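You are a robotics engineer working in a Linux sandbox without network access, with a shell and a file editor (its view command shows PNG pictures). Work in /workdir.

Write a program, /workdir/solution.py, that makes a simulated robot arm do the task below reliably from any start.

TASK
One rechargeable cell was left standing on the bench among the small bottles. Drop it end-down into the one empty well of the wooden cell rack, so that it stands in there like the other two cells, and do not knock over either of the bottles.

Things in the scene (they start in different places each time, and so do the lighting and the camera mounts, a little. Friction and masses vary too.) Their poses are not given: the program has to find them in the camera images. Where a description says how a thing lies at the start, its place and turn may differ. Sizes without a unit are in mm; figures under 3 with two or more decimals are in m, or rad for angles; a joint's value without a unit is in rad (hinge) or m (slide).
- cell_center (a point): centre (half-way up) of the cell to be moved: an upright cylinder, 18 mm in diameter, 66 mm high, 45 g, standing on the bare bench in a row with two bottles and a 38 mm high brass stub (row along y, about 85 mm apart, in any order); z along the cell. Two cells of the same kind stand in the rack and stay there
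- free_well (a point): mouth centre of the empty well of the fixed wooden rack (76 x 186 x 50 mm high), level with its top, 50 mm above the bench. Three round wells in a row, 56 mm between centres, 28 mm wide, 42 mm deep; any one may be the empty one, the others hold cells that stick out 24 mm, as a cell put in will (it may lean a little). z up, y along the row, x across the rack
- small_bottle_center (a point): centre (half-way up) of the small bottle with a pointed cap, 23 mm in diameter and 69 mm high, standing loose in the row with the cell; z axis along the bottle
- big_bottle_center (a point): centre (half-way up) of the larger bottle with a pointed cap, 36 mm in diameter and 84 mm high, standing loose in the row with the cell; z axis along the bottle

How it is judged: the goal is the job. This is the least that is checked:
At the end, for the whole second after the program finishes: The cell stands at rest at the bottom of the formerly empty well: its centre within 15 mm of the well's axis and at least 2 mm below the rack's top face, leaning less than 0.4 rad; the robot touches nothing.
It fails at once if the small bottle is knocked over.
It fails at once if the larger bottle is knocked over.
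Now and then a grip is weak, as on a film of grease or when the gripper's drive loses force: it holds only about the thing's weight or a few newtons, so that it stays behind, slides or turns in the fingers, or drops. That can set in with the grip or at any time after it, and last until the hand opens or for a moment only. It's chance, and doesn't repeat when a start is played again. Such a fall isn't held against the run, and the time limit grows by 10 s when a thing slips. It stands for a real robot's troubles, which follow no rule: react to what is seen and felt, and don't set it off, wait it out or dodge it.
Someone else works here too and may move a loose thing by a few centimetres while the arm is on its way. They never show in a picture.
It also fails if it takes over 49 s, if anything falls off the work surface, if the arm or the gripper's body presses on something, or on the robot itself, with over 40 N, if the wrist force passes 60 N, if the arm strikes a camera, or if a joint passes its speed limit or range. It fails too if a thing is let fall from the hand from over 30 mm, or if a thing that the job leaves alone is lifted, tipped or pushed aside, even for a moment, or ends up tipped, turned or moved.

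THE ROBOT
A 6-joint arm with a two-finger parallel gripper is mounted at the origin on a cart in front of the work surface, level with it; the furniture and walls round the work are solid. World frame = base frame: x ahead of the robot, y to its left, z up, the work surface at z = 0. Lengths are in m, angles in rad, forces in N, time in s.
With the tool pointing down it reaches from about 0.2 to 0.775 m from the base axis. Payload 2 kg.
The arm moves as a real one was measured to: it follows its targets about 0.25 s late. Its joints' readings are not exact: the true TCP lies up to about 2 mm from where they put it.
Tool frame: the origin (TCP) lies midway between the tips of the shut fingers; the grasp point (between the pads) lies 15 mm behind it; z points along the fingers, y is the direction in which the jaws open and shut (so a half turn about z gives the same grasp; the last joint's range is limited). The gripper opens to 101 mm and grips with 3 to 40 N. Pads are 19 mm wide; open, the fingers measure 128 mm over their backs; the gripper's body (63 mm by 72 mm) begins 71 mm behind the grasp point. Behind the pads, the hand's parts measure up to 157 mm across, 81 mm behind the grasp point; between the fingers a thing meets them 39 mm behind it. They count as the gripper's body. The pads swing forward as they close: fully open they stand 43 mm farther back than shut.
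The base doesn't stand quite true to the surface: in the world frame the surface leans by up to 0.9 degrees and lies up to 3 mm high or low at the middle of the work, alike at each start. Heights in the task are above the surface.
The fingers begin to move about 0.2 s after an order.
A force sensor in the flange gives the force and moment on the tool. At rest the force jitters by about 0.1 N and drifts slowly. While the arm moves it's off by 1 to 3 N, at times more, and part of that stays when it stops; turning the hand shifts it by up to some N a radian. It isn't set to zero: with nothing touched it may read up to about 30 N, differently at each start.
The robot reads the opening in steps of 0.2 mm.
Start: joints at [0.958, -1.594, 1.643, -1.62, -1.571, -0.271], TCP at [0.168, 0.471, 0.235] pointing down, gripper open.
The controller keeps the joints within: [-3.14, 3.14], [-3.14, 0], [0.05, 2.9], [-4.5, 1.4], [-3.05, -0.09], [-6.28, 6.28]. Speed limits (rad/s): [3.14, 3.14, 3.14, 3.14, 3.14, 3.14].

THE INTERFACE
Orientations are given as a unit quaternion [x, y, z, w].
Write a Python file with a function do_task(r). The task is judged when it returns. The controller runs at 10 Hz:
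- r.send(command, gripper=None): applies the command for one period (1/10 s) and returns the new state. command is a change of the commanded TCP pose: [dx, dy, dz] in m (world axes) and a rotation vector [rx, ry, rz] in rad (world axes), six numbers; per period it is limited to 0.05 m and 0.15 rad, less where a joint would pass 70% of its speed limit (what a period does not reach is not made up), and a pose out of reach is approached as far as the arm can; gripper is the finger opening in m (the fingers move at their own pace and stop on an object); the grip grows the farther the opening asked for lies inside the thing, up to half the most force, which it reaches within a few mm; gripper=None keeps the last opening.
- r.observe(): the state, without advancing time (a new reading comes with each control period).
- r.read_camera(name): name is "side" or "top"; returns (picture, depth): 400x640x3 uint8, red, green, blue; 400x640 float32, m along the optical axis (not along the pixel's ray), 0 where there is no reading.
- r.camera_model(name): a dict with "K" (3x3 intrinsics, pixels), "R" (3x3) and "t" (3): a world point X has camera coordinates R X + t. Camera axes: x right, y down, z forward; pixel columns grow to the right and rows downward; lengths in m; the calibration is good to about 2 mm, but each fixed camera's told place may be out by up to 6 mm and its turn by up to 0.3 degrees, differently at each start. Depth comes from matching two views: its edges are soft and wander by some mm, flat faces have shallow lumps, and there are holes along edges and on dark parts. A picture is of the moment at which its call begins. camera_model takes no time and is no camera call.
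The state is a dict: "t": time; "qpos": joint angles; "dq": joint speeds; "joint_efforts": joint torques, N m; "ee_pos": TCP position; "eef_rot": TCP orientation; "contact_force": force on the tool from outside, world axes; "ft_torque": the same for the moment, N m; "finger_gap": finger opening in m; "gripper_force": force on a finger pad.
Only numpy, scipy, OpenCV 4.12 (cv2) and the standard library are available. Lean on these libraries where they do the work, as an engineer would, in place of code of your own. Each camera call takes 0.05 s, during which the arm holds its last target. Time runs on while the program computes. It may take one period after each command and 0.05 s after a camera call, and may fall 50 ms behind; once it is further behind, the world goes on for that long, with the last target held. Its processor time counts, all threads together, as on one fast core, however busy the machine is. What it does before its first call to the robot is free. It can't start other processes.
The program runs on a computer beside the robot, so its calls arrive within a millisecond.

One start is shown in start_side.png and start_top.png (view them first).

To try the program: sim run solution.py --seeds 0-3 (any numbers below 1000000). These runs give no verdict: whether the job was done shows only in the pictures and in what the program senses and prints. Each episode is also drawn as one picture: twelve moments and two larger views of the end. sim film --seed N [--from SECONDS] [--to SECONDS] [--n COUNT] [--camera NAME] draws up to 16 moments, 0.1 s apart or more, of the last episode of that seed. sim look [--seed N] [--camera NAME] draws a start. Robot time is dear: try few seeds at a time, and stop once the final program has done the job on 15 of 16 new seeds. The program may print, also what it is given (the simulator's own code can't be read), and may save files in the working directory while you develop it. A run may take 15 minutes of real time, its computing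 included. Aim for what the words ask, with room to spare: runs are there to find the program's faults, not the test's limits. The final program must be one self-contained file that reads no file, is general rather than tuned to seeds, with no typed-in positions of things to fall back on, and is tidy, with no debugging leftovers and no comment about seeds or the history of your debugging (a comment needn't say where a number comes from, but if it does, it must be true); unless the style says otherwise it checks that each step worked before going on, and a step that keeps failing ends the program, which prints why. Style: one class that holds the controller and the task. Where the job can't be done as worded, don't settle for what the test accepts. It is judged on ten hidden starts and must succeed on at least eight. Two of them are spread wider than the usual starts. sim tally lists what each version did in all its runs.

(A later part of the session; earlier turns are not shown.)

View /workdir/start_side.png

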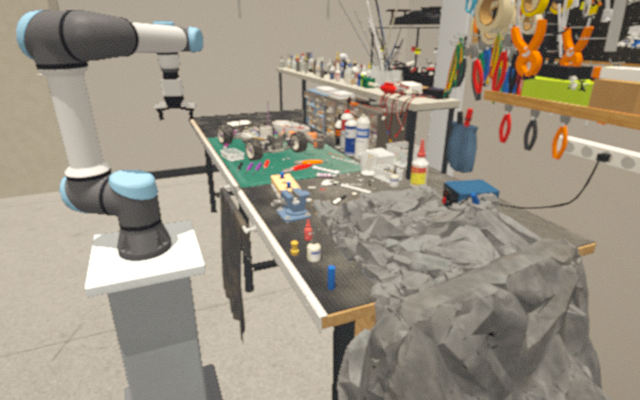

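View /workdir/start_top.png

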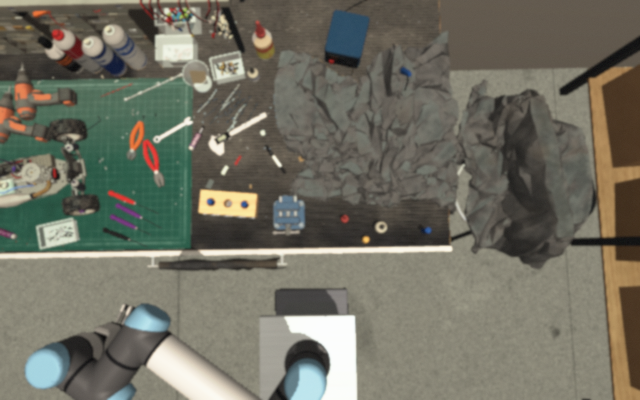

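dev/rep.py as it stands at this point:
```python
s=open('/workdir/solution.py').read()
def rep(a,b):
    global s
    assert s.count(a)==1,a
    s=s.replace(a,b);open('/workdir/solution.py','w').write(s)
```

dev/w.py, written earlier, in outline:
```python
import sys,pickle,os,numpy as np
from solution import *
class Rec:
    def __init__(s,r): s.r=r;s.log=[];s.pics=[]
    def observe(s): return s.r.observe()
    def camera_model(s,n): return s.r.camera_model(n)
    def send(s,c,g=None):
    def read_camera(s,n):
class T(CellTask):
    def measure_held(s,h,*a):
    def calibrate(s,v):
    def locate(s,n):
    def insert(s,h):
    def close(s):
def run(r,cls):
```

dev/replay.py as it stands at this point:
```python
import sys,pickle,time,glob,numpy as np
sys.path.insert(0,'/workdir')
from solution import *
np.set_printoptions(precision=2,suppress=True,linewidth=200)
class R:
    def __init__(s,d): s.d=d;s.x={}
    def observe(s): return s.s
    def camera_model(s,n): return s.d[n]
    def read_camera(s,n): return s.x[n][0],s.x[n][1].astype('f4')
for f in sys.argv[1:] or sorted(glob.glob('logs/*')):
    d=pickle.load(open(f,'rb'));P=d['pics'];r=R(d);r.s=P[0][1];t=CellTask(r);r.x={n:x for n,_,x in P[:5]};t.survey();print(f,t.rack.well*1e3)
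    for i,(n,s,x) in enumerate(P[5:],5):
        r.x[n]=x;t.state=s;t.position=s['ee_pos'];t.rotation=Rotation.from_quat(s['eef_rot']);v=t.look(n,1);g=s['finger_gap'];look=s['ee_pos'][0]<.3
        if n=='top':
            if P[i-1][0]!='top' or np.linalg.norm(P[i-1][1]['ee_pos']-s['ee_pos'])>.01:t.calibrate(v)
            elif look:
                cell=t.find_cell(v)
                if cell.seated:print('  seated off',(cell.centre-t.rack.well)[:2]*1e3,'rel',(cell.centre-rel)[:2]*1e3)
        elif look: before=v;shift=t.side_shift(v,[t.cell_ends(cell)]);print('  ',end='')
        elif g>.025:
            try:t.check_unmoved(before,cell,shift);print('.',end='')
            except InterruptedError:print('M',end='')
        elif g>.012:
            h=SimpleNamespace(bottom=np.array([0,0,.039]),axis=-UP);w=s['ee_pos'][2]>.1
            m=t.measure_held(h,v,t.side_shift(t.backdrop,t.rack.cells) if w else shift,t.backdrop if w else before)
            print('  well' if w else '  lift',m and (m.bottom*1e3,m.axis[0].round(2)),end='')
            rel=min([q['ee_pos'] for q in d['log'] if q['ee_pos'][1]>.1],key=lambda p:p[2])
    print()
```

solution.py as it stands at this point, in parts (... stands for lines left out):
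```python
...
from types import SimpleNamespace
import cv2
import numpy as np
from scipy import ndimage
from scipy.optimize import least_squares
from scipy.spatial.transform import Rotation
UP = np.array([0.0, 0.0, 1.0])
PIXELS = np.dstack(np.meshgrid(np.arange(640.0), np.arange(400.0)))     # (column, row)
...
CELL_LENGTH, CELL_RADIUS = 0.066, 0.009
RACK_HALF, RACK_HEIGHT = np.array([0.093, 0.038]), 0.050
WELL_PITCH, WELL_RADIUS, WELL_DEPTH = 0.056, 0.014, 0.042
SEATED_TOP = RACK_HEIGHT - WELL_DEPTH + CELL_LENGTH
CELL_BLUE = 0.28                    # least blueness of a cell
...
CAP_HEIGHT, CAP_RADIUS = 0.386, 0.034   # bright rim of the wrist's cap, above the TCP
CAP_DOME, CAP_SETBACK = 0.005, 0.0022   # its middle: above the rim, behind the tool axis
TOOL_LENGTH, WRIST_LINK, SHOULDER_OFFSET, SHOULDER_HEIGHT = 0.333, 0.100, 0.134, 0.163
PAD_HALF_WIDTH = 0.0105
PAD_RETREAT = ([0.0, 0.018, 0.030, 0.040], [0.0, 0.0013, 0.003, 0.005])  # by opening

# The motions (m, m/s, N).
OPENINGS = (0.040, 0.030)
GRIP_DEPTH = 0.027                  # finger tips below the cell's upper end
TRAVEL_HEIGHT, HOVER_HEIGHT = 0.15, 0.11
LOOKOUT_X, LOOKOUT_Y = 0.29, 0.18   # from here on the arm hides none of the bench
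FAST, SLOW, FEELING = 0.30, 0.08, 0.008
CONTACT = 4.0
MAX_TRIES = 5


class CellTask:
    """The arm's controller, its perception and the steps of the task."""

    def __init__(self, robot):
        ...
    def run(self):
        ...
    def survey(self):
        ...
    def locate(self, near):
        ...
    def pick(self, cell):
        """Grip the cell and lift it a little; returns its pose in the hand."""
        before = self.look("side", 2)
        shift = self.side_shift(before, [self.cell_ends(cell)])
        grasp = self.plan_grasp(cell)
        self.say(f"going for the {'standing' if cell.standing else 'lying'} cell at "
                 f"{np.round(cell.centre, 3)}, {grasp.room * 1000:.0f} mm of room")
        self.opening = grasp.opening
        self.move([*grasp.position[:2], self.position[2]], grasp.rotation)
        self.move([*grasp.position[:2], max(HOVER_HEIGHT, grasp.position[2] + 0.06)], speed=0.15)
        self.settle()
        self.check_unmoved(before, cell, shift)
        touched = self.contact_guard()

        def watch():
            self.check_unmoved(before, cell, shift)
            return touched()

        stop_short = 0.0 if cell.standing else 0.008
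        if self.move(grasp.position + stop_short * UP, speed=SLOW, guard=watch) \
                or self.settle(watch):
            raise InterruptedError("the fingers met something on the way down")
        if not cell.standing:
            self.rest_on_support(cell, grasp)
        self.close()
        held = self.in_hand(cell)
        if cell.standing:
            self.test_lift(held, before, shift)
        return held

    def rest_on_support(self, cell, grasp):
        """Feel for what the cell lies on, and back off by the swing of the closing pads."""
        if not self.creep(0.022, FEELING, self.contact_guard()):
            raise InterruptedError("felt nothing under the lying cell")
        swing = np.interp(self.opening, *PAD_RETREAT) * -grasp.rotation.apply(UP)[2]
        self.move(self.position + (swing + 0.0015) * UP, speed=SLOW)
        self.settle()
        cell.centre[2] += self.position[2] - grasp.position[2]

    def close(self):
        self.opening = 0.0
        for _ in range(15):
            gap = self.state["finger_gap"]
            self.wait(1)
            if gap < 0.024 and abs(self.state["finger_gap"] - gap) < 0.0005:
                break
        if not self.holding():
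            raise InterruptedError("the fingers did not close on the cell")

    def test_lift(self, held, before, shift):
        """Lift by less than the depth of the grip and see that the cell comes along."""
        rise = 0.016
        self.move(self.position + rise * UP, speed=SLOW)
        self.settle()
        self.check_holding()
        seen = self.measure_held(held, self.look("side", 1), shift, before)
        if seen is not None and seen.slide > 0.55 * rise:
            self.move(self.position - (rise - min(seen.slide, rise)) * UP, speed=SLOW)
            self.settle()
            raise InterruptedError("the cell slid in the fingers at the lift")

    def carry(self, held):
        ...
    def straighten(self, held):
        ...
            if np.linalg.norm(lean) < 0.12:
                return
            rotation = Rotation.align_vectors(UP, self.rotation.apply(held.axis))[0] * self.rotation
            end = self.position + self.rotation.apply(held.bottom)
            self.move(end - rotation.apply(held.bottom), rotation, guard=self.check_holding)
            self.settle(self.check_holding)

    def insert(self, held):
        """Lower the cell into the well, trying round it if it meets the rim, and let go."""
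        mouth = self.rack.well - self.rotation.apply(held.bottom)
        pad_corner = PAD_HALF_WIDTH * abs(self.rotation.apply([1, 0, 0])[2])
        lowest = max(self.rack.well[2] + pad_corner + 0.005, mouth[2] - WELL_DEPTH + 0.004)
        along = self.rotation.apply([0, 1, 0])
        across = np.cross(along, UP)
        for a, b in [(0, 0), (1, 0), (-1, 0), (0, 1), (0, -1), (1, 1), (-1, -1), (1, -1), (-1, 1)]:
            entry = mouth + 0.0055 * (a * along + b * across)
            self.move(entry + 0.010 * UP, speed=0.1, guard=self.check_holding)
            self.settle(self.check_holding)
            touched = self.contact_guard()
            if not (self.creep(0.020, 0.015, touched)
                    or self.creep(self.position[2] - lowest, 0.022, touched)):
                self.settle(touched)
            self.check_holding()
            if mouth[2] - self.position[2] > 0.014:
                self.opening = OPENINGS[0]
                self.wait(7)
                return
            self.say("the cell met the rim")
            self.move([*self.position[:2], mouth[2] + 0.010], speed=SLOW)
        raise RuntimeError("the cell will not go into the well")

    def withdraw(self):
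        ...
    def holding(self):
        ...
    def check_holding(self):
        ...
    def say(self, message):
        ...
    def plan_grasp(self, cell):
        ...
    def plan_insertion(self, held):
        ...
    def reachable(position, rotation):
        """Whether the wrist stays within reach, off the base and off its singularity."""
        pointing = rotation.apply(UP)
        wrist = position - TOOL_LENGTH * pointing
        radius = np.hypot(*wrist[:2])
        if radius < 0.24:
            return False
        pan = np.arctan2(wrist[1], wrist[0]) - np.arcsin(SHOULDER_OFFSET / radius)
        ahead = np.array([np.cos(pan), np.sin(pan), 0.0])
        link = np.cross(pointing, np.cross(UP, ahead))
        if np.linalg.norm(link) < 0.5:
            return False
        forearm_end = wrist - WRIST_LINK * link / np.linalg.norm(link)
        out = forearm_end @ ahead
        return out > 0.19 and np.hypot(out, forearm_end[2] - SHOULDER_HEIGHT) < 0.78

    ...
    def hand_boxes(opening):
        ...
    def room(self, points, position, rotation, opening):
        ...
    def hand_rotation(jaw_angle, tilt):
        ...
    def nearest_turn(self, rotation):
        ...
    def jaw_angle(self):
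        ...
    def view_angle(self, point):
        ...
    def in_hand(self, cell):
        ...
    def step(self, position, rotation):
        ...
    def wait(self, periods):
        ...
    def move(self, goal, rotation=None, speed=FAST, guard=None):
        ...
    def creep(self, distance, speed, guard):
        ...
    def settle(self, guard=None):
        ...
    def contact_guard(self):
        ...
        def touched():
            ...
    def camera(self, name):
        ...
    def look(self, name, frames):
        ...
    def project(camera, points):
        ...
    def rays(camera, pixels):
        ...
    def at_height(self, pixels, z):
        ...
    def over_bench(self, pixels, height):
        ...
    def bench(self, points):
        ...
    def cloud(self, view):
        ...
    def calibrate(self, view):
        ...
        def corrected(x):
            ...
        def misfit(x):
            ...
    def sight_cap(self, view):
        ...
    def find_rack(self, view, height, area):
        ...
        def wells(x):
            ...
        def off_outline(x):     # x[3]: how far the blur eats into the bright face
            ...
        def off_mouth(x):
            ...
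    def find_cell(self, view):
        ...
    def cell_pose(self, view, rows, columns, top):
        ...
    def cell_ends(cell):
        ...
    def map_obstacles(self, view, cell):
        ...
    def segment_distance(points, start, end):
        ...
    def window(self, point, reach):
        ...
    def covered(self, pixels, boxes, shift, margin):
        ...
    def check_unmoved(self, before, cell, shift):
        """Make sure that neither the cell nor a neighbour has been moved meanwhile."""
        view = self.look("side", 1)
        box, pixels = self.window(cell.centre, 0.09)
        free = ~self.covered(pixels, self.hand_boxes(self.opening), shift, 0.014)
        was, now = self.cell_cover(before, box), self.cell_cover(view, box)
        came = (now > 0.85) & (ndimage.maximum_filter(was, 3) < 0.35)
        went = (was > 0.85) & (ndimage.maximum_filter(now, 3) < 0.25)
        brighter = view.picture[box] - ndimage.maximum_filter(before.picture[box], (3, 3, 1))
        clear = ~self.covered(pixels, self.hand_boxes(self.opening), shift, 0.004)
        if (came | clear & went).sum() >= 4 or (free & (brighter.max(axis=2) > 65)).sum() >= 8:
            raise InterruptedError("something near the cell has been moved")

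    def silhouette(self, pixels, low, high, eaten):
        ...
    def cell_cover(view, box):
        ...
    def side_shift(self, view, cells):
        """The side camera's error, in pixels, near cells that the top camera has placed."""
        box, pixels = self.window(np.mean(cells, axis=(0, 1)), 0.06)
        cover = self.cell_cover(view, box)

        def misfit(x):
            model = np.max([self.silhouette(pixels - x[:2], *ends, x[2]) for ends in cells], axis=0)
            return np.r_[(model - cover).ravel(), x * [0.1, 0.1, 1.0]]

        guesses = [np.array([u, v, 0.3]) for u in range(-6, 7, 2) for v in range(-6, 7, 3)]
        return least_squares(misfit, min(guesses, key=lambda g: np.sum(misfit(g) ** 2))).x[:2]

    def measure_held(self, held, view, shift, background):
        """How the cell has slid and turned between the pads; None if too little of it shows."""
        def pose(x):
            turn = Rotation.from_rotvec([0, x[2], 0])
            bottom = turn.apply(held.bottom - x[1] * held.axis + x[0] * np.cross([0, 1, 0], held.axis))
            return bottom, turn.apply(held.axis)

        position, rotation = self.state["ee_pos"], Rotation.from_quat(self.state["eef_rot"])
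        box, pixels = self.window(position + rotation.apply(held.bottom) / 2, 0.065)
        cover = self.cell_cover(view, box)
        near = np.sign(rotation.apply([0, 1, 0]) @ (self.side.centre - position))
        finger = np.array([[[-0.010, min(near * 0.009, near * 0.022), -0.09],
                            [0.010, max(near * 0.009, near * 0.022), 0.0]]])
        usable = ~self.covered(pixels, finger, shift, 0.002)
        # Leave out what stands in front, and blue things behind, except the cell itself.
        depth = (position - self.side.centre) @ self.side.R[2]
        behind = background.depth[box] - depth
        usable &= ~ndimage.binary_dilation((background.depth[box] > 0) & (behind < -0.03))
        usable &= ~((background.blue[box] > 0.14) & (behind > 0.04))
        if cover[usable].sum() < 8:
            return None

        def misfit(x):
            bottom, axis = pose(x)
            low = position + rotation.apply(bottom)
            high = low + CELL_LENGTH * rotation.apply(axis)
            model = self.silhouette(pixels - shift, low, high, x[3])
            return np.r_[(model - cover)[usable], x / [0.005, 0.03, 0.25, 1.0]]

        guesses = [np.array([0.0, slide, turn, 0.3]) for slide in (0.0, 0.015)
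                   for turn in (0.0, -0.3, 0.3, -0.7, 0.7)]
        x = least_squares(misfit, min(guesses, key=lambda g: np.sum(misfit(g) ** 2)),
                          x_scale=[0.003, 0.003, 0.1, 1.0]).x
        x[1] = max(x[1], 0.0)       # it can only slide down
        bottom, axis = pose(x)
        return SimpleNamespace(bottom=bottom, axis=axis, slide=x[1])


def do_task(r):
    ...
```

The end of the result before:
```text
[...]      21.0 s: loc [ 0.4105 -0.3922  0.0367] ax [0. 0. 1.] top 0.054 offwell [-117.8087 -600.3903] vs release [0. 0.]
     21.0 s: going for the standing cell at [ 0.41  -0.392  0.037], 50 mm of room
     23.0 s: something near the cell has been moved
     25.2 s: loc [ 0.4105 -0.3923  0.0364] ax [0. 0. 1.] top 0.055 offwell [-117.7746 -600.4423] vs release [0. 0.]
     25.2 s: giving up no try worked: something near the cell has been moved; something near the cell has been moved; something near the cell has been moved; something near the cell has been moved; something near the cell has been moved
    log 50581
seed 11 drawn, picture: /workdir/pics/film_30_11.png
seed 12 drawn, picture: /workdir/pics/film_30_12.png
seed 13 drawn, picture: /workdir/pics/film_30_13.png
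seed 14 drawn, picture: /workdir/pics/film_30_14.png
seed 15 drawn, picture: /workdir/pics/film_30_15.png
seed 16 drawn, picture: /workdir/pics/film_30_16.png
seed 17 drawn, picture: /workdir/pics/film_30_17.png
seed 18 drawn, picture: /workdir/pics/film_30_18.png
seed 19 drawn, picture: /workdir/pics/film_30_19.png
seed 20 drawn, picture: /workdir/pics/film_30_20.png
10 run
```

```bash
cd /workdir; cat > dev/hv.py <<'E'
import sys,pickle,glob,numpy as np
sys.path.insert(0,'/workdir')
from solution import *
class R:
    def __init__(s,d): s.d=d
    def observe(s): return s.s
    def camera_model(s,n): return s.d[n]
    def read_camera(s,n): return s.x[0],s.x[1].astype('f4')
def tiles(f,sel,c,h=40):
    d=pickle.load(open(f'logs/{f}.pk','rb'));r=R(d);r.s=d['pics'][0][1];t=CellTask(r);T=[]
    for n,s,x in sel([p for p in d['pics'] if p[0]=='side']):
        r.x=x;v=t.look('side',1);u,w=t.project(t.side,np.array(c)).astype(int);b=np.s_[w-h:w+h,u-h:u+h]
        z=cv2.applyColorMap(np.clip(v.blue[b]/.6*255,0,255).astype('u1'),cv2.COLORMAP_TURBO)
        T+=[cv2.resize(np.vstack([np.clip(v.picture[b][...,::-1],0,255).astype('u1'),z]),(400,800),interpolation=cv2.INTER_NEAREST)]
    return T
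held=lambda P:[p for p in P if .012<p[1]['finger_gap']<.024]
A=tiles('95818',lambda P:P[2:4],[.404,-.29,.035],48)+tiles('50581',lambda P:P[2:4],[.41,-.39,.035],48)
B=tiles('92607',lambda P:held(P)[:2],[.399,-.16,.04],20)+tiles('03885',lambda P:[P[0],held(P)[-1]],[.585,.25,.09],24)
cv2.imwrite('pics/a.png',np.vstack([np.hstack(A),np.hstack(B)]))
d=pickle.load(open('logs/92607.pk','rb'))
for s in d['log']:
    if 8<s['t']<10.5 or 17<s['t']<18.3: print(round(s['t'],1),s['ee_pos'][2].round(4),round(s['finger_gap'],4),round(s['gripper_force'],1),s['contact_force'].round(1))
E
python3 dev/hv.py
```

View /workdir/pics/a.png

```text
8.1 0.0397 0.0399 0.0 [-4.2 -2.9  7.8]
8.2 0.0397 0.0399 0.0 [-3.9 -3.2  8.3]
8.3 0.0397 0.0287 0.0 [-4.1 -2.9  7.7]
8.4 0.0397 0.0171 18.2 [-4.9 -2.9 13.7]
8.5 0.0397 0.0171 17.7 [-4.5 -3.2 10.7]
8.6 0.0398 0.0173 12.8 [-4.1 -3.1  7.8]
8.7 0.0402 0.0178 1.4 [-4.1 -3.   7.6]
8.8 0.0419 0.0178 1.2 [-4.1 -3.2  7.2]
8.9 0.0449 0.0178 1.1 [-4.4 -3.1  7.4]
9.0 0.0485 0.0178 1.2 [-3.9 -3.4  7.5]
9.1 0.0517 0.0178 1.2 [-3.7 -3.2  7.3]
9.2 0.0537 0.0178 1.2 [-3.8 -3.5  7.6]
9.3 0.0547 0.0178 1.2 [-3.8 -3.4  7.4]
9.4 0.0552 0.0178 1.2 [-4.1 -3.5  7.5]
9.6 0.0555 0.0178 1.2 [-4.  -3.2  7.3]
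9.7 0.0556 0.0178 1.2 [-4.  -3.4  7.3]
9.8 0.0556 0.0178 1.2 [-4.  -3.4  7.3]
9.9 0.0556 0.029 0.0 [-4.2 -3.1  7.6]
10.0 0.0556 0.0301 0.0 [-4.2 -3.2  7.3]
10.1 0.0556 0.0301 0.0 [-3.7 -3.1  7.2]
10.2 0.0557 0.0301 0.0 [-4.2 -3.3  7.2]
10.3 0.0567 0.0301 0.0 [-3.7 -3.2  7.4]
10.4 0.0604 0.0301 0.0 [-4.4 -3.2  6.6]
10.5 0.0675 0.0301 0.0 [-3.9 -3.5  7.2]
17.1 0.0401 0.0171 17.7 [-4.3 -2.9 10.4]
17.2 0.0401 0.0176 8.6 [-4.2 -3.4  7.6]
17.3 0.0406 0.0178 1.8 [-4.1 -3.3  7.6]
17.4 0.0423 0.0178 1.6 [-4.4 -3.9  7.3]
17.5 0.0453 0.0178 1.5 [-3.9 -3.7  7. ]
17.6 0.0489 0.0178 1.6 [-3.8 -3.5  7.4]
17.7 0.052 0.0178 1.6 [-3.9 -2.8  7.2]
17.8 0.054 0.0178 1.6 [-4.  -3.   7.4]
17.9 0.0551 0.0178 1.6 [-4.1 -3.   7.5]
18.0 0.0556 0.0178 1.6 [-4.2 -2.8  7.7]
18.1 0.0559 0.0178 1.6 [-4.  -3.5  7.5]
18.2 0.056 0.0178 1.6 [-3.6 -3.3  7.5]
```

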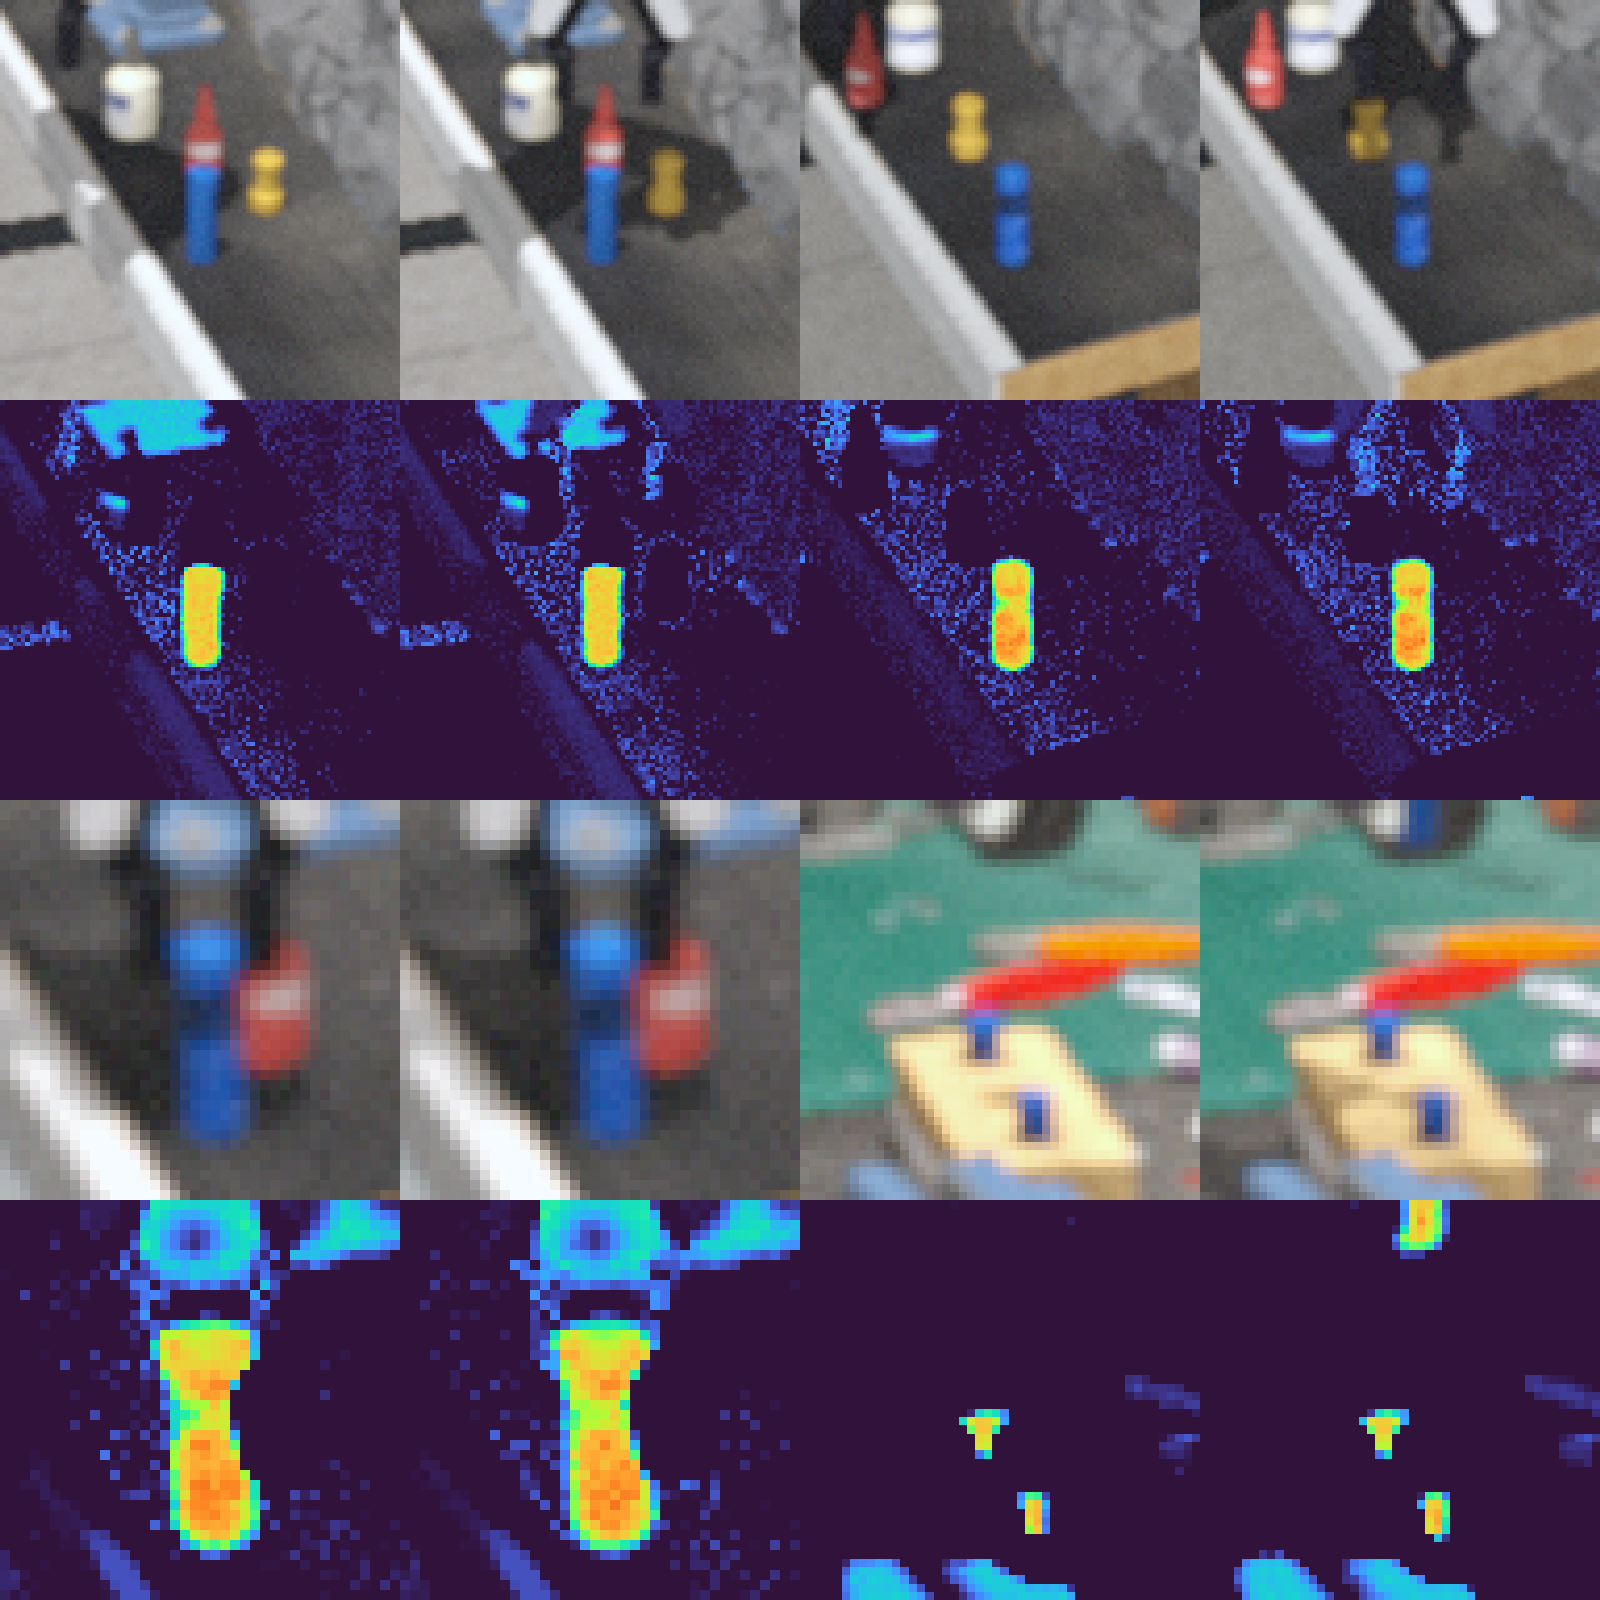

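```bash
cd /workdir; cat > dev/lm.py <<'E'
exec(open('dev/replay.py').read().split('for f in sys')[0])
T=[]
for f in sorted(glob.glob('logs/*')):
    d=pickle.load(open(f,'rb'));P=d['pics'];r=R(d);r.s=P[0][1];t=CellTask(r);r.x={n:x for n,_,x in P[:5]};t.survey()
    seen=set()
    for n,s,x in P[5:]:
        k=tuple(s['ee_pos'].round(2))
        if n=='top' and k not in seen: seen.add(k);r.x[n]=x;t.state=s;t.calibrate(t.look(n,1))
    v=t.first_view;offs=[]
    for w,top in t.rack.cells:
        m=(np.linalg.norm(PIXELS-t.project(t.top,top),axis=-1)<6)&(v.blue>.2)
        offs.append((t.over_bench(np.average(PIXELS[m],axis=0,weights=v.blue[m]-.2),SEATED_TOP-.004)-top)[:2]*1e3)
    b=t.backdrop;sh=t.side_shift(b,t.rack.cells)
    print(f,*offs,sh)
    box,pix=t.window(t.rack.centre,.11);im=cv2.resize(np.clip(b.picture[box][...,::-1],0,255).astype('u1'),None,fx=7,fy=7,interpolation=cv2.INTER_CUBIC)
    C=t.rack.centre+t.rack.frame.apply(np.c_[np.array([[1,1],[1,-1],[-1,-1],[-1,1]])*RACK_HALF,np.zeros(4)])
    g=lambda X:((t.project(t.side,X)+sh-pix[0,0]+.5)*7).astype('i4')
    cv2.polylines(im,[g(C)],True,(0,0,0))
    for e in t.rack.cells: cv2.polylines(im,[g(np.array(e))],False,(255,255,255))
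    T.append(cv2.resize(im,(390,390)))
cv2.imwrite('pics/a.png',np.vstack([np.hstack(T[:5]),np.hstack(T[5:10])]))
E
python3 dev/lm.py
```

View /workdir/pics/a.png

```text
logs/03885.pk [-2.84 -2.92] [-2.7  -4.34] [-0.    0.48]
logs/17642.pk [-1.17 -3.23] [-1.21 -3.75] [-0.97 -0.97]
logs/20015.pk [-1.61 -2.84] [-1.65 -3.3 ] [-0.29 -0.73]
logs/38290.pk [-0.5  -3.16] [-0.63 -4.04] [-0.71  0.23]
logs/44368.pk [-0.26 -3.39] [-0.58 -4.19] [-0.26  0.53]
logs/50581.pk [ 0.01 -0.98] [ 0.43 -1.41] [0.52 1.53]
logs/67733.pk [-0.72 -1.34] [-0.74 -2.44] [-0.85  2.05]
logs/92607.pk [-1.58 -3.54] [-1.95 -3.95] [0.32 0.54]
logs/95818.pk [-3.26 -3.51] [-3.19 -4.01] [-1.11  1.24]
logs/96276.pk [-0.68 -3.95] [-1.31 -5.01] [-2.35  1.  ]
```

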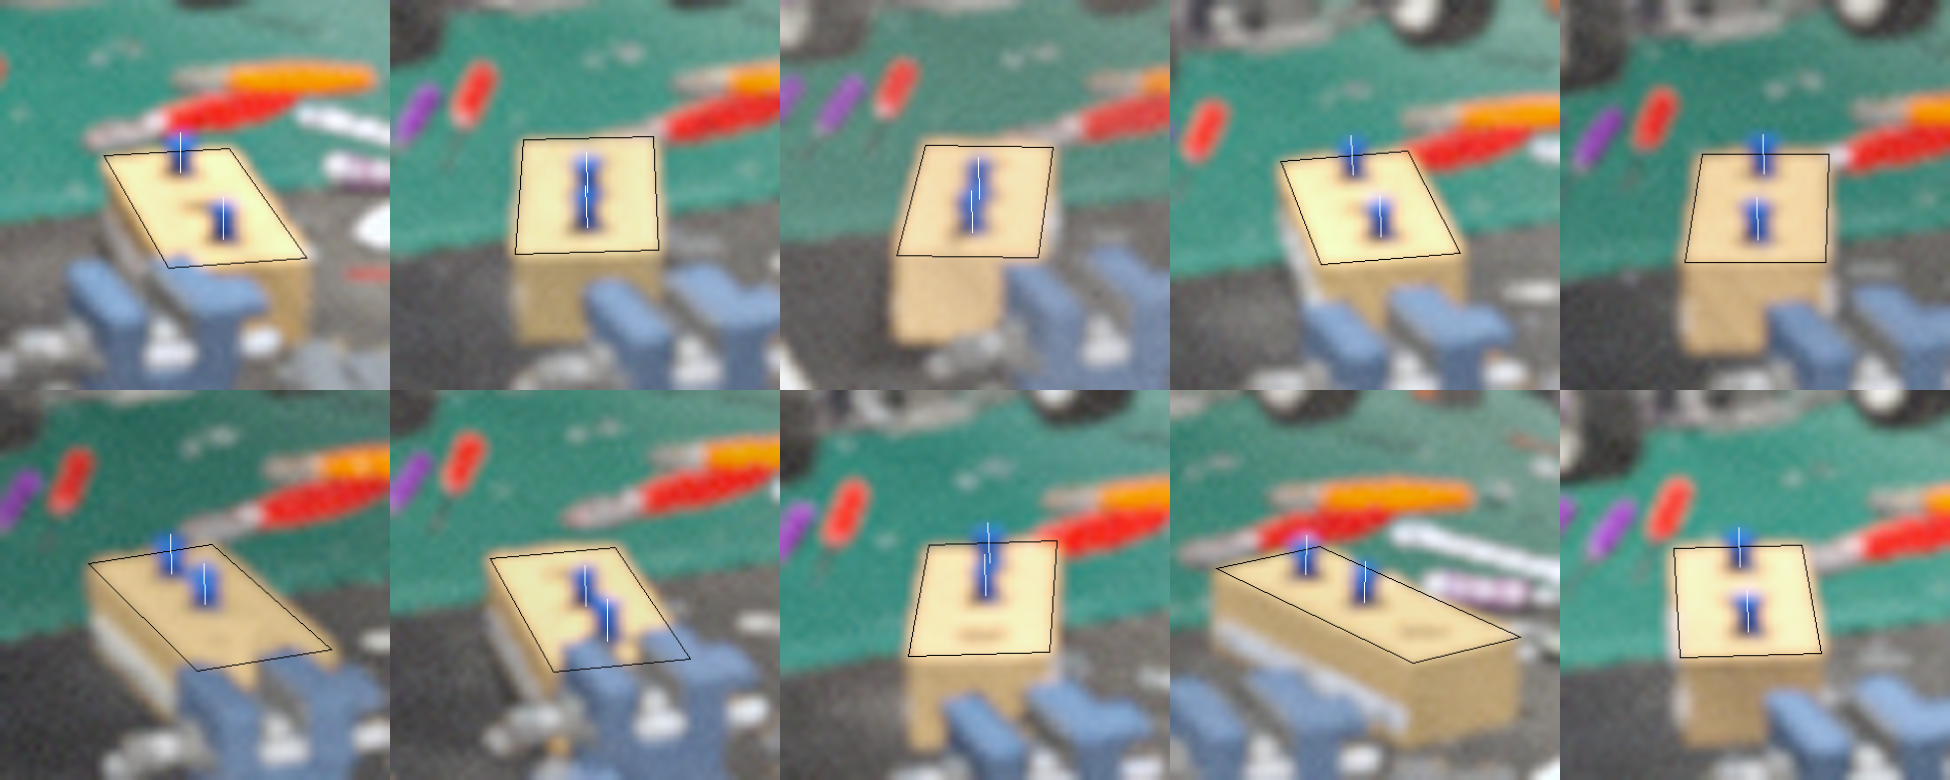

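```bash
cd /workdir; python3 - <<'E'
import sys;sys.path.insert(0,'dev')
from rep import rep
rep('''        cover = self.cell_cover(view, box)
        near = np.sign''','''        near = np.sign''')
rep('''        if cover[usable].sum() < 8:
            return None
''','''        surely = usable & (view.blue[box] > 0.8 * CELL_BLUE) & (view.picture[box][..., 2] > 60)
        if surely.sum() < 8:
            return None
        # A linear colour measure, zero on grey and green, keeps the outline true on any ground.
        tint, ground = (image.picture[box] @ [-0.25, -0.75, 1.0] for image in (view, background))
        ground = np.minimum(ground, 0)
        share = (tint - ground) / (np.percentile(tint[surely], 80) - ground)
        cover = np.clip((share - 0.15) / 0.55, 0, 1)
''')
rep('''        brighter = view.picture[box] - ndimage.maximum_filter(before.picture[box], (3, 3, 1))
''','''        # A neighbour in a new place is both brighter and nearer; a passing shadow is not.
        brighter = view.picture[box] - ndimage.maximum_filter(before.picture[box], (3, 3, 1))
        nearest = ndimage.minimum_filter(np.where(before.depth[box] > 0, before.depth[box], 9), 3)
        arrived = (brighter.max(axis=2) > 50) & (view.depth[box] > 0) \\
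            & (view.depth[box] < nearest - 0.02)
''')
rep("(free & (brighter.max(axis=2) > 65)).sum() >= 8","(free & arrived).sum() >= 8")
E
python3 dev/replay.py
```

```text
logs/03885.pk [585.56 251.15  50.15]
  ...............  lift (array([ 1.  ,  0.  , 39.28]), np.float64(-0.05))  well (array([ 5.04,  0.  , 40.11]), np.float64(-0.06))  seated off [-5.93 -1.76] rel [-0.16 -3.81]

logs/17642.pk [548.22 370.02  49.9 ]
  M  ...............  lift (array([ 0.09,  0.  , 39.  ]), np.float64(0.01))  well (array([ 2.61,  0.  , 38.93]), np.float64(-0.04))  seated off [-2.08 -3.97] rel [ 0.39 -4.81]

logs/20015.pk [527.3  344.97  49.78]
  ...............  lift (array([-0.24,  0.  , 39.35]), np.float64(0.01))  well (array([ 1.48,  0.  , 38.99]), np.float64(-0.01))  seated off [-1.06 -3.97] rel [ 0.71 -4.48]

logs/38290.pk [569.95 326.35  49.89]
  ...............  lift (array([ 0.92,  0.  , 40.3 ]), np.float64(-0.02))  well (array([ 2.18,  0.  , 38.96]), np.float64(-0.02))  seated off [-1.85 -1.56] rel [ 0.24 -2.33]

logs/44368.pk [533.28 336.05  49.34]
  ...............  lift (array([ 5.86,  0.  , 40.65]), np.float64(-0.14))  well (array([-0.91,  0.  , 38.99]), np.float64(0.02))  seated off [-0.08 -3.03] rel [-0.24 -2.93]

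logs/50581.pk [526.52 199.8   49.99]
  .  .  .  .  .
logs/67733.pk [522.81 289.21  49.34]
  ...............  lift (array([ 0.05,  0.  , 39.  ]), np.float64(-0.01))  well (array([ 0.34,  0.  , 39.  ]), np.float64(0.0))  seated off [-0.96 -3.29] rel [-0.92 -3.39]

logs/92607.pk [534.51 271.55  49.08]
  .....  lift (array([ 1.7 ,  0.  , 54.35]), np.float64(-0.04))  .....  lift (array([ 2.25,  0.  , 55.  ]), np.float64(-0.04))  .....  lift (array([-1.58,  0.  , 38.97]), np.float64(0.04))  well (array([-1.78,  0.  , 42.12]), np.float64(0.02))  seated off [-1.44 -2.28] rel [-2.75 -1.85]

logs/95818.pk [648.55 221.11  49.93]
  .  .  .  .  .
logs/96276.pk [519.75 336.39  49.86]
  ...............  lift (array([ 4.02,  0.  , 39.89]), np.float64(-0.1))  well (array([ 1.05,  0.  , 38.99]), np.float64(-0.02))  seated off [-0.46 -2.64] rel [ 0.12 -2.85]
```

```bash
cd /workdir; python3 - <<'E'
import sys;sys.path.insert(0,'dev')
import rep as m
from rep import rep
s=m.s
a=s.index('        if not cell.standing:\n            self.rest_on_support');b=s.index('    def rest_on_support')
rep(s[a:b],'''        if not cell.standing:
            self.rest_on_support(cell, grasp)

        grip = self.position
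        for _ in range(3):
            self.close()
            held = self.in_hand(cell)
            if self.lift(held, cell, before, shift):
                return held
            self.say("the grip is weak: setting the cell down to grip it afresh")
            self.settle(self.check_holding)
            slide = self.slide(held, before, shift) if cell.standing else 0.0
            self.move([*grip[:2], min(self.position[2], grip[2] + slide + 0.002)],
                      speed=0.1, guard=self.check_holding)
            self.settle(self.check_holding)
            self.opening = OPENINGS[1]
            self.wait(5)
            if not cell.standing:
                break
            self.check_unmoved(before, cell, shift)
            self.move(grip, speed=SLOW)
            self.settle()
        raise InterruptedError("the grip did not hold")

''')
s=m.s
a=s.index('    def test_lift');b=s.index('    def insert')
rep(s[a:b],'''    def lift(self, held, cell, before, shift):
        """Raise the cell clear of all on the way to the well; False if the grip proves weak."""
        def weak():
            self.check_holding()
            return self.state["gripper_force"] < FIRM_GRIP

        if self.move(self.position + TEST_LIFT * UP, speed=SLOW, guard=weak) or self.settle(weak):
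            return False
        if cell.standing and self.slide(held, before, shift) > 0.55 * TEST_LIFT:
            return False
        way = self.segment_distance(self.obstacles[:, :2], self.position[:2], self.rack.well[:2])
        floor = max(HOVER_HEIGHT, self.obstacles[way < 0.06, 2].max(initial=0.0) + 0.02)
        return not self.move([*self.position[:2], floor + np.linalg.norm(held.bottom)],
                             speed=0.15, guard=weak)

    def slide(self, held, before, shift):
        """How far the cell has slid down in the fingers since it was gripped."""
        seen = self.measure_held(held, self.look("side", 1), shift, before)
        return 0.0 if seen is None else seen.slide

    def carry(self, held):
        """Bring the cell upright over the well, and measure how it sits in the fingers."""
        height = self.position[2]
        if abs(held.axis[2]) < 0.9:     # a tilted hand swings through the vertical
            upright = self.nearest_turn(self.hand_rotation(self.jaw_angle(), 0.0))
            self.move(self.position, upright, guard=self.check_holding)
        for _ in range(3):
            rotation = self.plan_insertion(held)
            goal = self.rack.well - rotation.apply(held.bottom)
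            self.move([*goal[:2], height], rotation, guard=self.check_holding)
            self.settle(self.check_holding)
            self.calibrate(self.look("top", 1))
            shift = self.side_shift(self.backdrop, self.rack.cells)
            seen = self.measure_held(held, self.look("side", 2), shift, self.backdrop)
            if seen is None:
                self.say("the held cell cannot be made out; going by the grasp")
                return
            # A difference of a few mm is as likely the picture's error as the grasp's.
            change = seen.bottom - held.bottom
            trust = np.clip(np.linalg.norm(change) / 0.010, 0.5, 1.0)
            held.bottom, held.axis = held.bottom + trust * change, seen.axis
            if self.rotation.apply(held.axis)[2] > np.cos(0.15):
                return
            self.say("the cell has turned in the fingers")

''')
rep("CONTACT = 4.0\n","CONTACT, FIRM_GRIP = 4.0, 6.0\n")
rep("TRAVEL_HEIGHT, HOVER","TEST_LIFT = 0.016                   # less than that, so a cell left behind stays in hand\nTRAVEL_HEIGHT, HOVER")
rep('"""Grip the cell and lift it a little; returns','"""Grip the cell and lift it; returns')
rep("x / [0.005, 0.03, 0.25, 1.0]","x / [0.005, 0.03, 0.4, 1.0]")
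rep("for turn in (0.0, -0.3, 0.3, -0.7, 0.7)]","for turn in np.linspace(-1.6, 1.6, 11)]")
rep("if radius < 0.24:","if radius < 0.24 or pointing[2] > -0.35:")
E
cat > dev/top.py <<'E'
import sys;sys.path.insert(0,'/workdir/dev')
from w import *
class U(T):
    done=False
    def carry(s,h):
        if s.done: return super().carry(h)
        s.done=True
        rng=np.random.default_rng(int(abs(s.side.centre[0])*1e7))
        for _ in range(3000):
            p=np.r_[rng.uniform(.42,.58),rng.uniform(-.38,.3)];a=rng.uniform(0,6.28);d=np.array([np.cos(a),np.sin(a),0])
            Rt=Rotation.from_rotvec(np.cross(UP,d)*.6)*s.nearest_turn(s.hand_rotation(a+np.pi/2,0))
            g=np.r_[p,.012]-Rt.apply(h.bottom)
            e=p+.08*d[:2]
            if e[0]>.42 and e[1]>-.38 and s.segment_distance(s.obstacles[:,:2],p,e).min()>.035 and s.reachable(g,Rt) and s.room(s.obstacles,g,Rt,.05)>.01:break
        s.move([*g[:2],s.position[2]],Rt);s.move(g,speed=.15);s.settle();s.opening=.04;s.wait(5)
        s.say(f'TOPPLED at {p} dir {d}')
        raise InterruptedError('injected')
def do_task(r): run(r,U)
E
rm logs/*; sim run dev/top.py --seeds 21-24
```

```text
seed 21: stopped at 49.00 s: out of time (49.0 s, 1.43 s of it while the program computed)
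  peaks (forces smoothed over 0.04 s; joint_speed as a share of its limit): {'wrist_N': 2.51, 'joint_speed': 0.55}
  printed:
      4.5 s: loc [ 0.4732 -0.2953  0.0333] ax [0. 0. 1.] top 0.056 offwell [-108.7452 -654.1279] vs release [0. 0.]
      4.5 s: going for the standing cell at [ 0.473 -0.295  0.033], 21 mm of room
     10.0 s: closed 0.0171 17.4 dF [0.0664 0.0232 1.8164]
     10.9 s: held [0.    0.    0.039] [-0. -0. -1.] -> (array([-0.0007,  0.    ,  0.049 ]), array([-0.0512, -0.    , -0.9987])) shift [-1.0876 -1.7464]
     10.9 s: the grip is weak: setting the cell down to grip it afresh
     11.1 s: held [0.    0.    0.039] [-0. -0. -1.] -> (array([-0.0005,  0.    ,  0.049 ]), array([-0.0547, -0.    , -0.9985])) shift [-1.0876 -1.7464]
     13.6 s: closed 0.0171 17.6 dF [-0.1472  0.2705  2.1907]
     14.5 s: held [0.    0.    0.039] [-0. -0. -1.] -> (array([-0.0008,  0.    ,  0.0494]), array([-0.0489, -0.    , -0.9988])) shift [-1.0876 -1.7464]
     14.5 s: the grip is weak: setting the cell down to grip it afresh
     14.6 s: held [0.    0.    0.039] [-0. -0. -1.] -> (array([-0.0008,  0.    ,  0.0494]), array([-0.0505, -0.    , -0.9987])) shift [-1.0876 -1.7464]
     17.1 s: closed 0.0171 17.7 dF [-0.1897  0.4808  2.3104]
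     18.0 s: held [0.    0.    0.039] [-0. -0. -1.] -> (array([-0.0008,  0.    ,  0.0491]), array([-0.0522, -0.    , -0.9986])) shift [-1.0876 -1.7464]
     18.0 s: the grip is weak: setting the cell down to grip it afresh
     18.2 s: held [0.    0.    0.039] [-0. -0. -1.] -> (array([-0.0008,  0.    ,  0.0492]), array([-0.0501, -0.    , -0.9987])) shift [-1.0876 -1.7464]
     20.2 s: the grip did not hold
     23.1 s: loc [ 0.4727 -0.2951  0.0337] ax [0. 0. 1.] top 0.053 offwell [-109.0508 -653.8541] vs release [0. 0.]
     23.1 s: going for the standing cell at [ 0.473 -0.295  0.034], 21 mm of room
     28.0 s: closed 0.0171 17.6 dF [-0.2057  0.3484  1.8038]
     28.9 s: held [0.    0.    0.039] [-0. -0. -1.] -> (array([0.0037, 0.    , 0.0495]), array([-0.0584, -0.    , -0.9983])) shift [-2.1876 -1.6922]
     28.9 s: the grip is weak: setting the cell down to grip it afresh
     29.0 s: held [0.    0.    0.039] [-0. -0. -1.] -> (array([0.0037, 0.    , 0.0495]), array([-0.0586, -0.    , -0.9983])) shift [-2.1876 -1.6922]
     31.5 s: closed 0.0171 17.6 dF [-0.2952  0.5171  2.4074]
     32.4 s: held [0.    0.    0.039] [-0. -0. -1.] -> (array([0.004 , 0.    , 0.0498]), array([-0.0707, -0.    , -0.9975])) shift [-2.1876 -1.6922]
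     32.4 s: the grip is weak: setting the cell down to grip it afresh
     32.6 s: held [0.    0.    0.039] [-0. -0. -1.] -> (array([0.0039, 0.    , 0.0497]), array([-0.0646, -0.    , -0.9979])) shift [-2.1876 -1.6922]
     35.1 s: closed 0.0171 17.6 dF [-0.2977  0.0961  2.2081]
     36.0 s: held [0.    0.    0.039] [-0. -0. -1.] -> (array([0.0039, 0.    , 0.0506]), array([-0.0693, -0.    , -0.9976])) shift [-2.1876 -1.6922]
     36.0 s: the grip is weak: setting the cell down to grip it afresh
     36.1 s: held [0.    0.    0.039] [-0. -0. -1.] -> (array([0.0037, 0.    , 0.0502]), array([-0.0627, -0.    , -0.998 ])) shift [-2.1876 -1.6922]
     38.0 s: the grip did not hold
     41.0 s: loc [ 0.4726 -0.2951  0.0339] ax [0. 0. 1.] top 0.051 offwell [-109.1482 -653.6947] vs release [0. 0.]
     41.0 s: going for the standing cell at [ 0.473 -0.295  0.034], 20 mm of room
     46.0 s: closed 0.0171 17.5 dF [-0.0787  0.6785  1.8089]
     46.9 s: held [0.    0.    0.039] [-0. -0. -1.] -> (array([0.0031, 0.    , 0.0519]), array([-0.062 , -0.    , -0.9981])) shift [-1.8737 -1.5926]
     46.9 s: the grip is weak: setting the cell down to grip it afresh
     47.0 s: held [0.    0.    0.039] [-0. -0. -1.] -> (array([0.003 , 0.    , 0.0517]), array([-0.0663, -0.    , -0.9978])) shift [-1.8737 -1.5926]
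    log 51293
seed 22: ran (43.53 s, 0.97 s of it while the program computed)
  peaks (forces smoothed over 0.04 s; joint_speed as a share of its limit): {'wrist_N': 38.53, 'joint_speed': 0.55}
  printed:
      4.4 s: loc [ 0.4605 -0.276   0.0349] ax [0. 0. 1.] top 0.053 offwell [-105.1473 -485.8529] vs release [0. 0.]
      4.4 s: going for the standing cell at [ 0.461 -0.276  0.035], 17 mm of room
     10.5 s: closed 0.0171 18.0 dF [-0.0211  0.1688  1.0787]
     11.4 s: held [-0.     0.     0.039] [ 0.  0. -1.] -> (array([-0.0001, -0.    ,  0.0392]), array([ 0.0029,  0.    , -1.    ])) shift [-0.2949 -0.2425]
     16.8 s: TOPPLED at [0.4704 0.2518] dir [-0.3185 -0.9479  0.    ]
     16.8 s: injected
     19.9 s: loc [0.4637 0.2234 0.0099] ax [0.3464 0.9381 0.    ] top 0.015 offwell [-101.8918   13.4916] vs release [0. 0.]
     19.9 s: going for the lying cell at [0.464 0.223 0.01 ], 18 mm of room
     28.5 s: closed 0.0164 18.6 dF [0.215  0.1233 1.9025]
     34.3 s: held [0.0344 0.     0.0223] [-0.8192  0.     -0.5736] -> (array([0.0345, 0.    , 0.0222]), array([-0.8126,  0.    , -0.5828])) shift [-0.7382 -0.5892]
     38.9 s: released, tcp-well [ 1.4524 -0.54   13.6011]
     42.1 s: loc [0.5624 0.2066 0.0419] ax [0. 0. 1.] top 0.065 offwell [-3.1104 -3.2706] vs release [-4.5769 -2.7051]
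     42.1 s: the cell stands in the well
    log 30223
seed 23: ran (44.59 s, 1.39 s of it while the program computed)
  peaks (forces smoothed over 0.04 s; joint_speed as a share of its limit): {'wrist_N': 13.86, 'joint_speed': 0.55}; upsets: ['cell was moved 27 mm at 2.8 s']
  printed:
      4.3 s: loc [ 0.4583 -0.2671  0.0339] ax [0. 0. 1.] top 0.053 offwell [-114.9036 -623.6518] vs release [0. 0.]
      4.3 s: going for the standing cell at [ 0.458 -0.267  0.034], 22 mm of room
     10.5 s: closed 0.0171 17.9 dF [-0.105  -0.1436  1.112 ]
     11.4 s: held [-0.     0.     0.039] [ 0. -0. -1.] -> (array([0.0002, 0.    , 0.039 ]), array([-0.0051, -0.    , -1.    ])) shift [-1.1381  0.1355]
     16.2 s: TOPPLED at [0.5259 0.1537] dir [-0.9825  0.1864  0.    ]
     16.2 s: injected
     19.2 s: loc [0.4992 0.1552 0.0091] ax [-0.986   0.1667  0.    ] top 0.015 offwell [ -73.9954 -201.5062] vs release [0. 0.]
     19.2 s: going for the lying cell at [0.499 0.155 0.009], 7 mm of room
     28.0 s: closed 0.0164 18.7 dF [-0.2004  0.0371  1.1942]
     35.4 s: held [0.029  0.     0.0289] [-0.7071  0.     -0.7071] -> (array([0.0278, 0.    , 0.0302]), array([-0.7075,  0.    , -0.7067])) shift [-1.7662  0.7807]
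     40.1 s: released, tcp-well [-0.7435  0.2536 12.4246]
     43.1 s: loc [0.5721 0.3518 0.0409] ax [0. 0. 1.] top 0.064 offwell [-1.0078 -4.9802] vs release [-0.4045 -5.1283]
     43.1 s: the cell stands in the well
    log 96034
seed 24: ran (40.81 s, 1.26 s of it while the program computed)
  peaks (forces smoothed over 0.04 s; joint_speed as a share of its limit): {'wrist_N': 35.24, 'joint_speed': 0.55}; upsets: ['cell was moved 35 mm at 3.1 s']
  printed:
      4.6 s: loc [ 0.371  -0.2965  0.0351] ax [0. 0. 1.] top 0.055 offwell [-101.7192 -557.5313] vs release [0. 0.]
      4.6 s: going for the standing cell at [ 0.371 -0.297  0.035], 21 mm of room
      9.0 s: closed 0.0171 17.5 dF [-0.0731  0.1373  2.7695]
      9.9 s: held [0.    0.    0.039] [-0. -0. -1.] -> (array([0.0075, 0.    , 0.0421]), array([-0.1777, -0.    , -0.9841])) shift [0.7757 1.8364]
     14.5 s: TOPPLED at [ 0.4787 -0.227 ] dir [-0.6328  0.7743  0.    ]
     14.5 s: injected
     17.5 s: loc [ 0.4585 -0.2047  0.0102] ax [-0.647   0.7624  0.    ] top 0.016 offwell [ -14.1972 -465.7088] vs release [0. 0.]
     17.5 s: going for the lying cell at [ 0.459 -0.205  0.01 ], 13 mm of room
     25.9 s: closed 0.0166 18.7 dF [0.3511 0.1973 1.8227]
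     31.2 s: held [-0.0385  0.      0.0146] [ 0.9063 -0.     -0.4226] -> (array([-0.0407,  0.    ,  0.0148]), array([ 0.9189, -0.    , -0.3946])) shift [-0.0705  1.733 ]
     36.1 s: released, tcp-well [-3.2849  0.9219 14.5162]
     39.4 s: loc [0.4732 0.2591 0.0411] ax [0. 0. 1.] top 0.066 offwell [ 0.386  -1.8283] vs release [ 3.7772 -2.8371]
     39.4 s: the cell stands in the well
    log 87248
seed 21 drawn, picture: /workdir/pics/film_34_21.png
seed 22 drawn, picture: /workdir/pics/film_34_22.png
seed 23 drawn, picture: /workdir/pics/film_34_23.png
seed 24 drawn, picture: /workdir/pics/film_34_24.png
4 run
```

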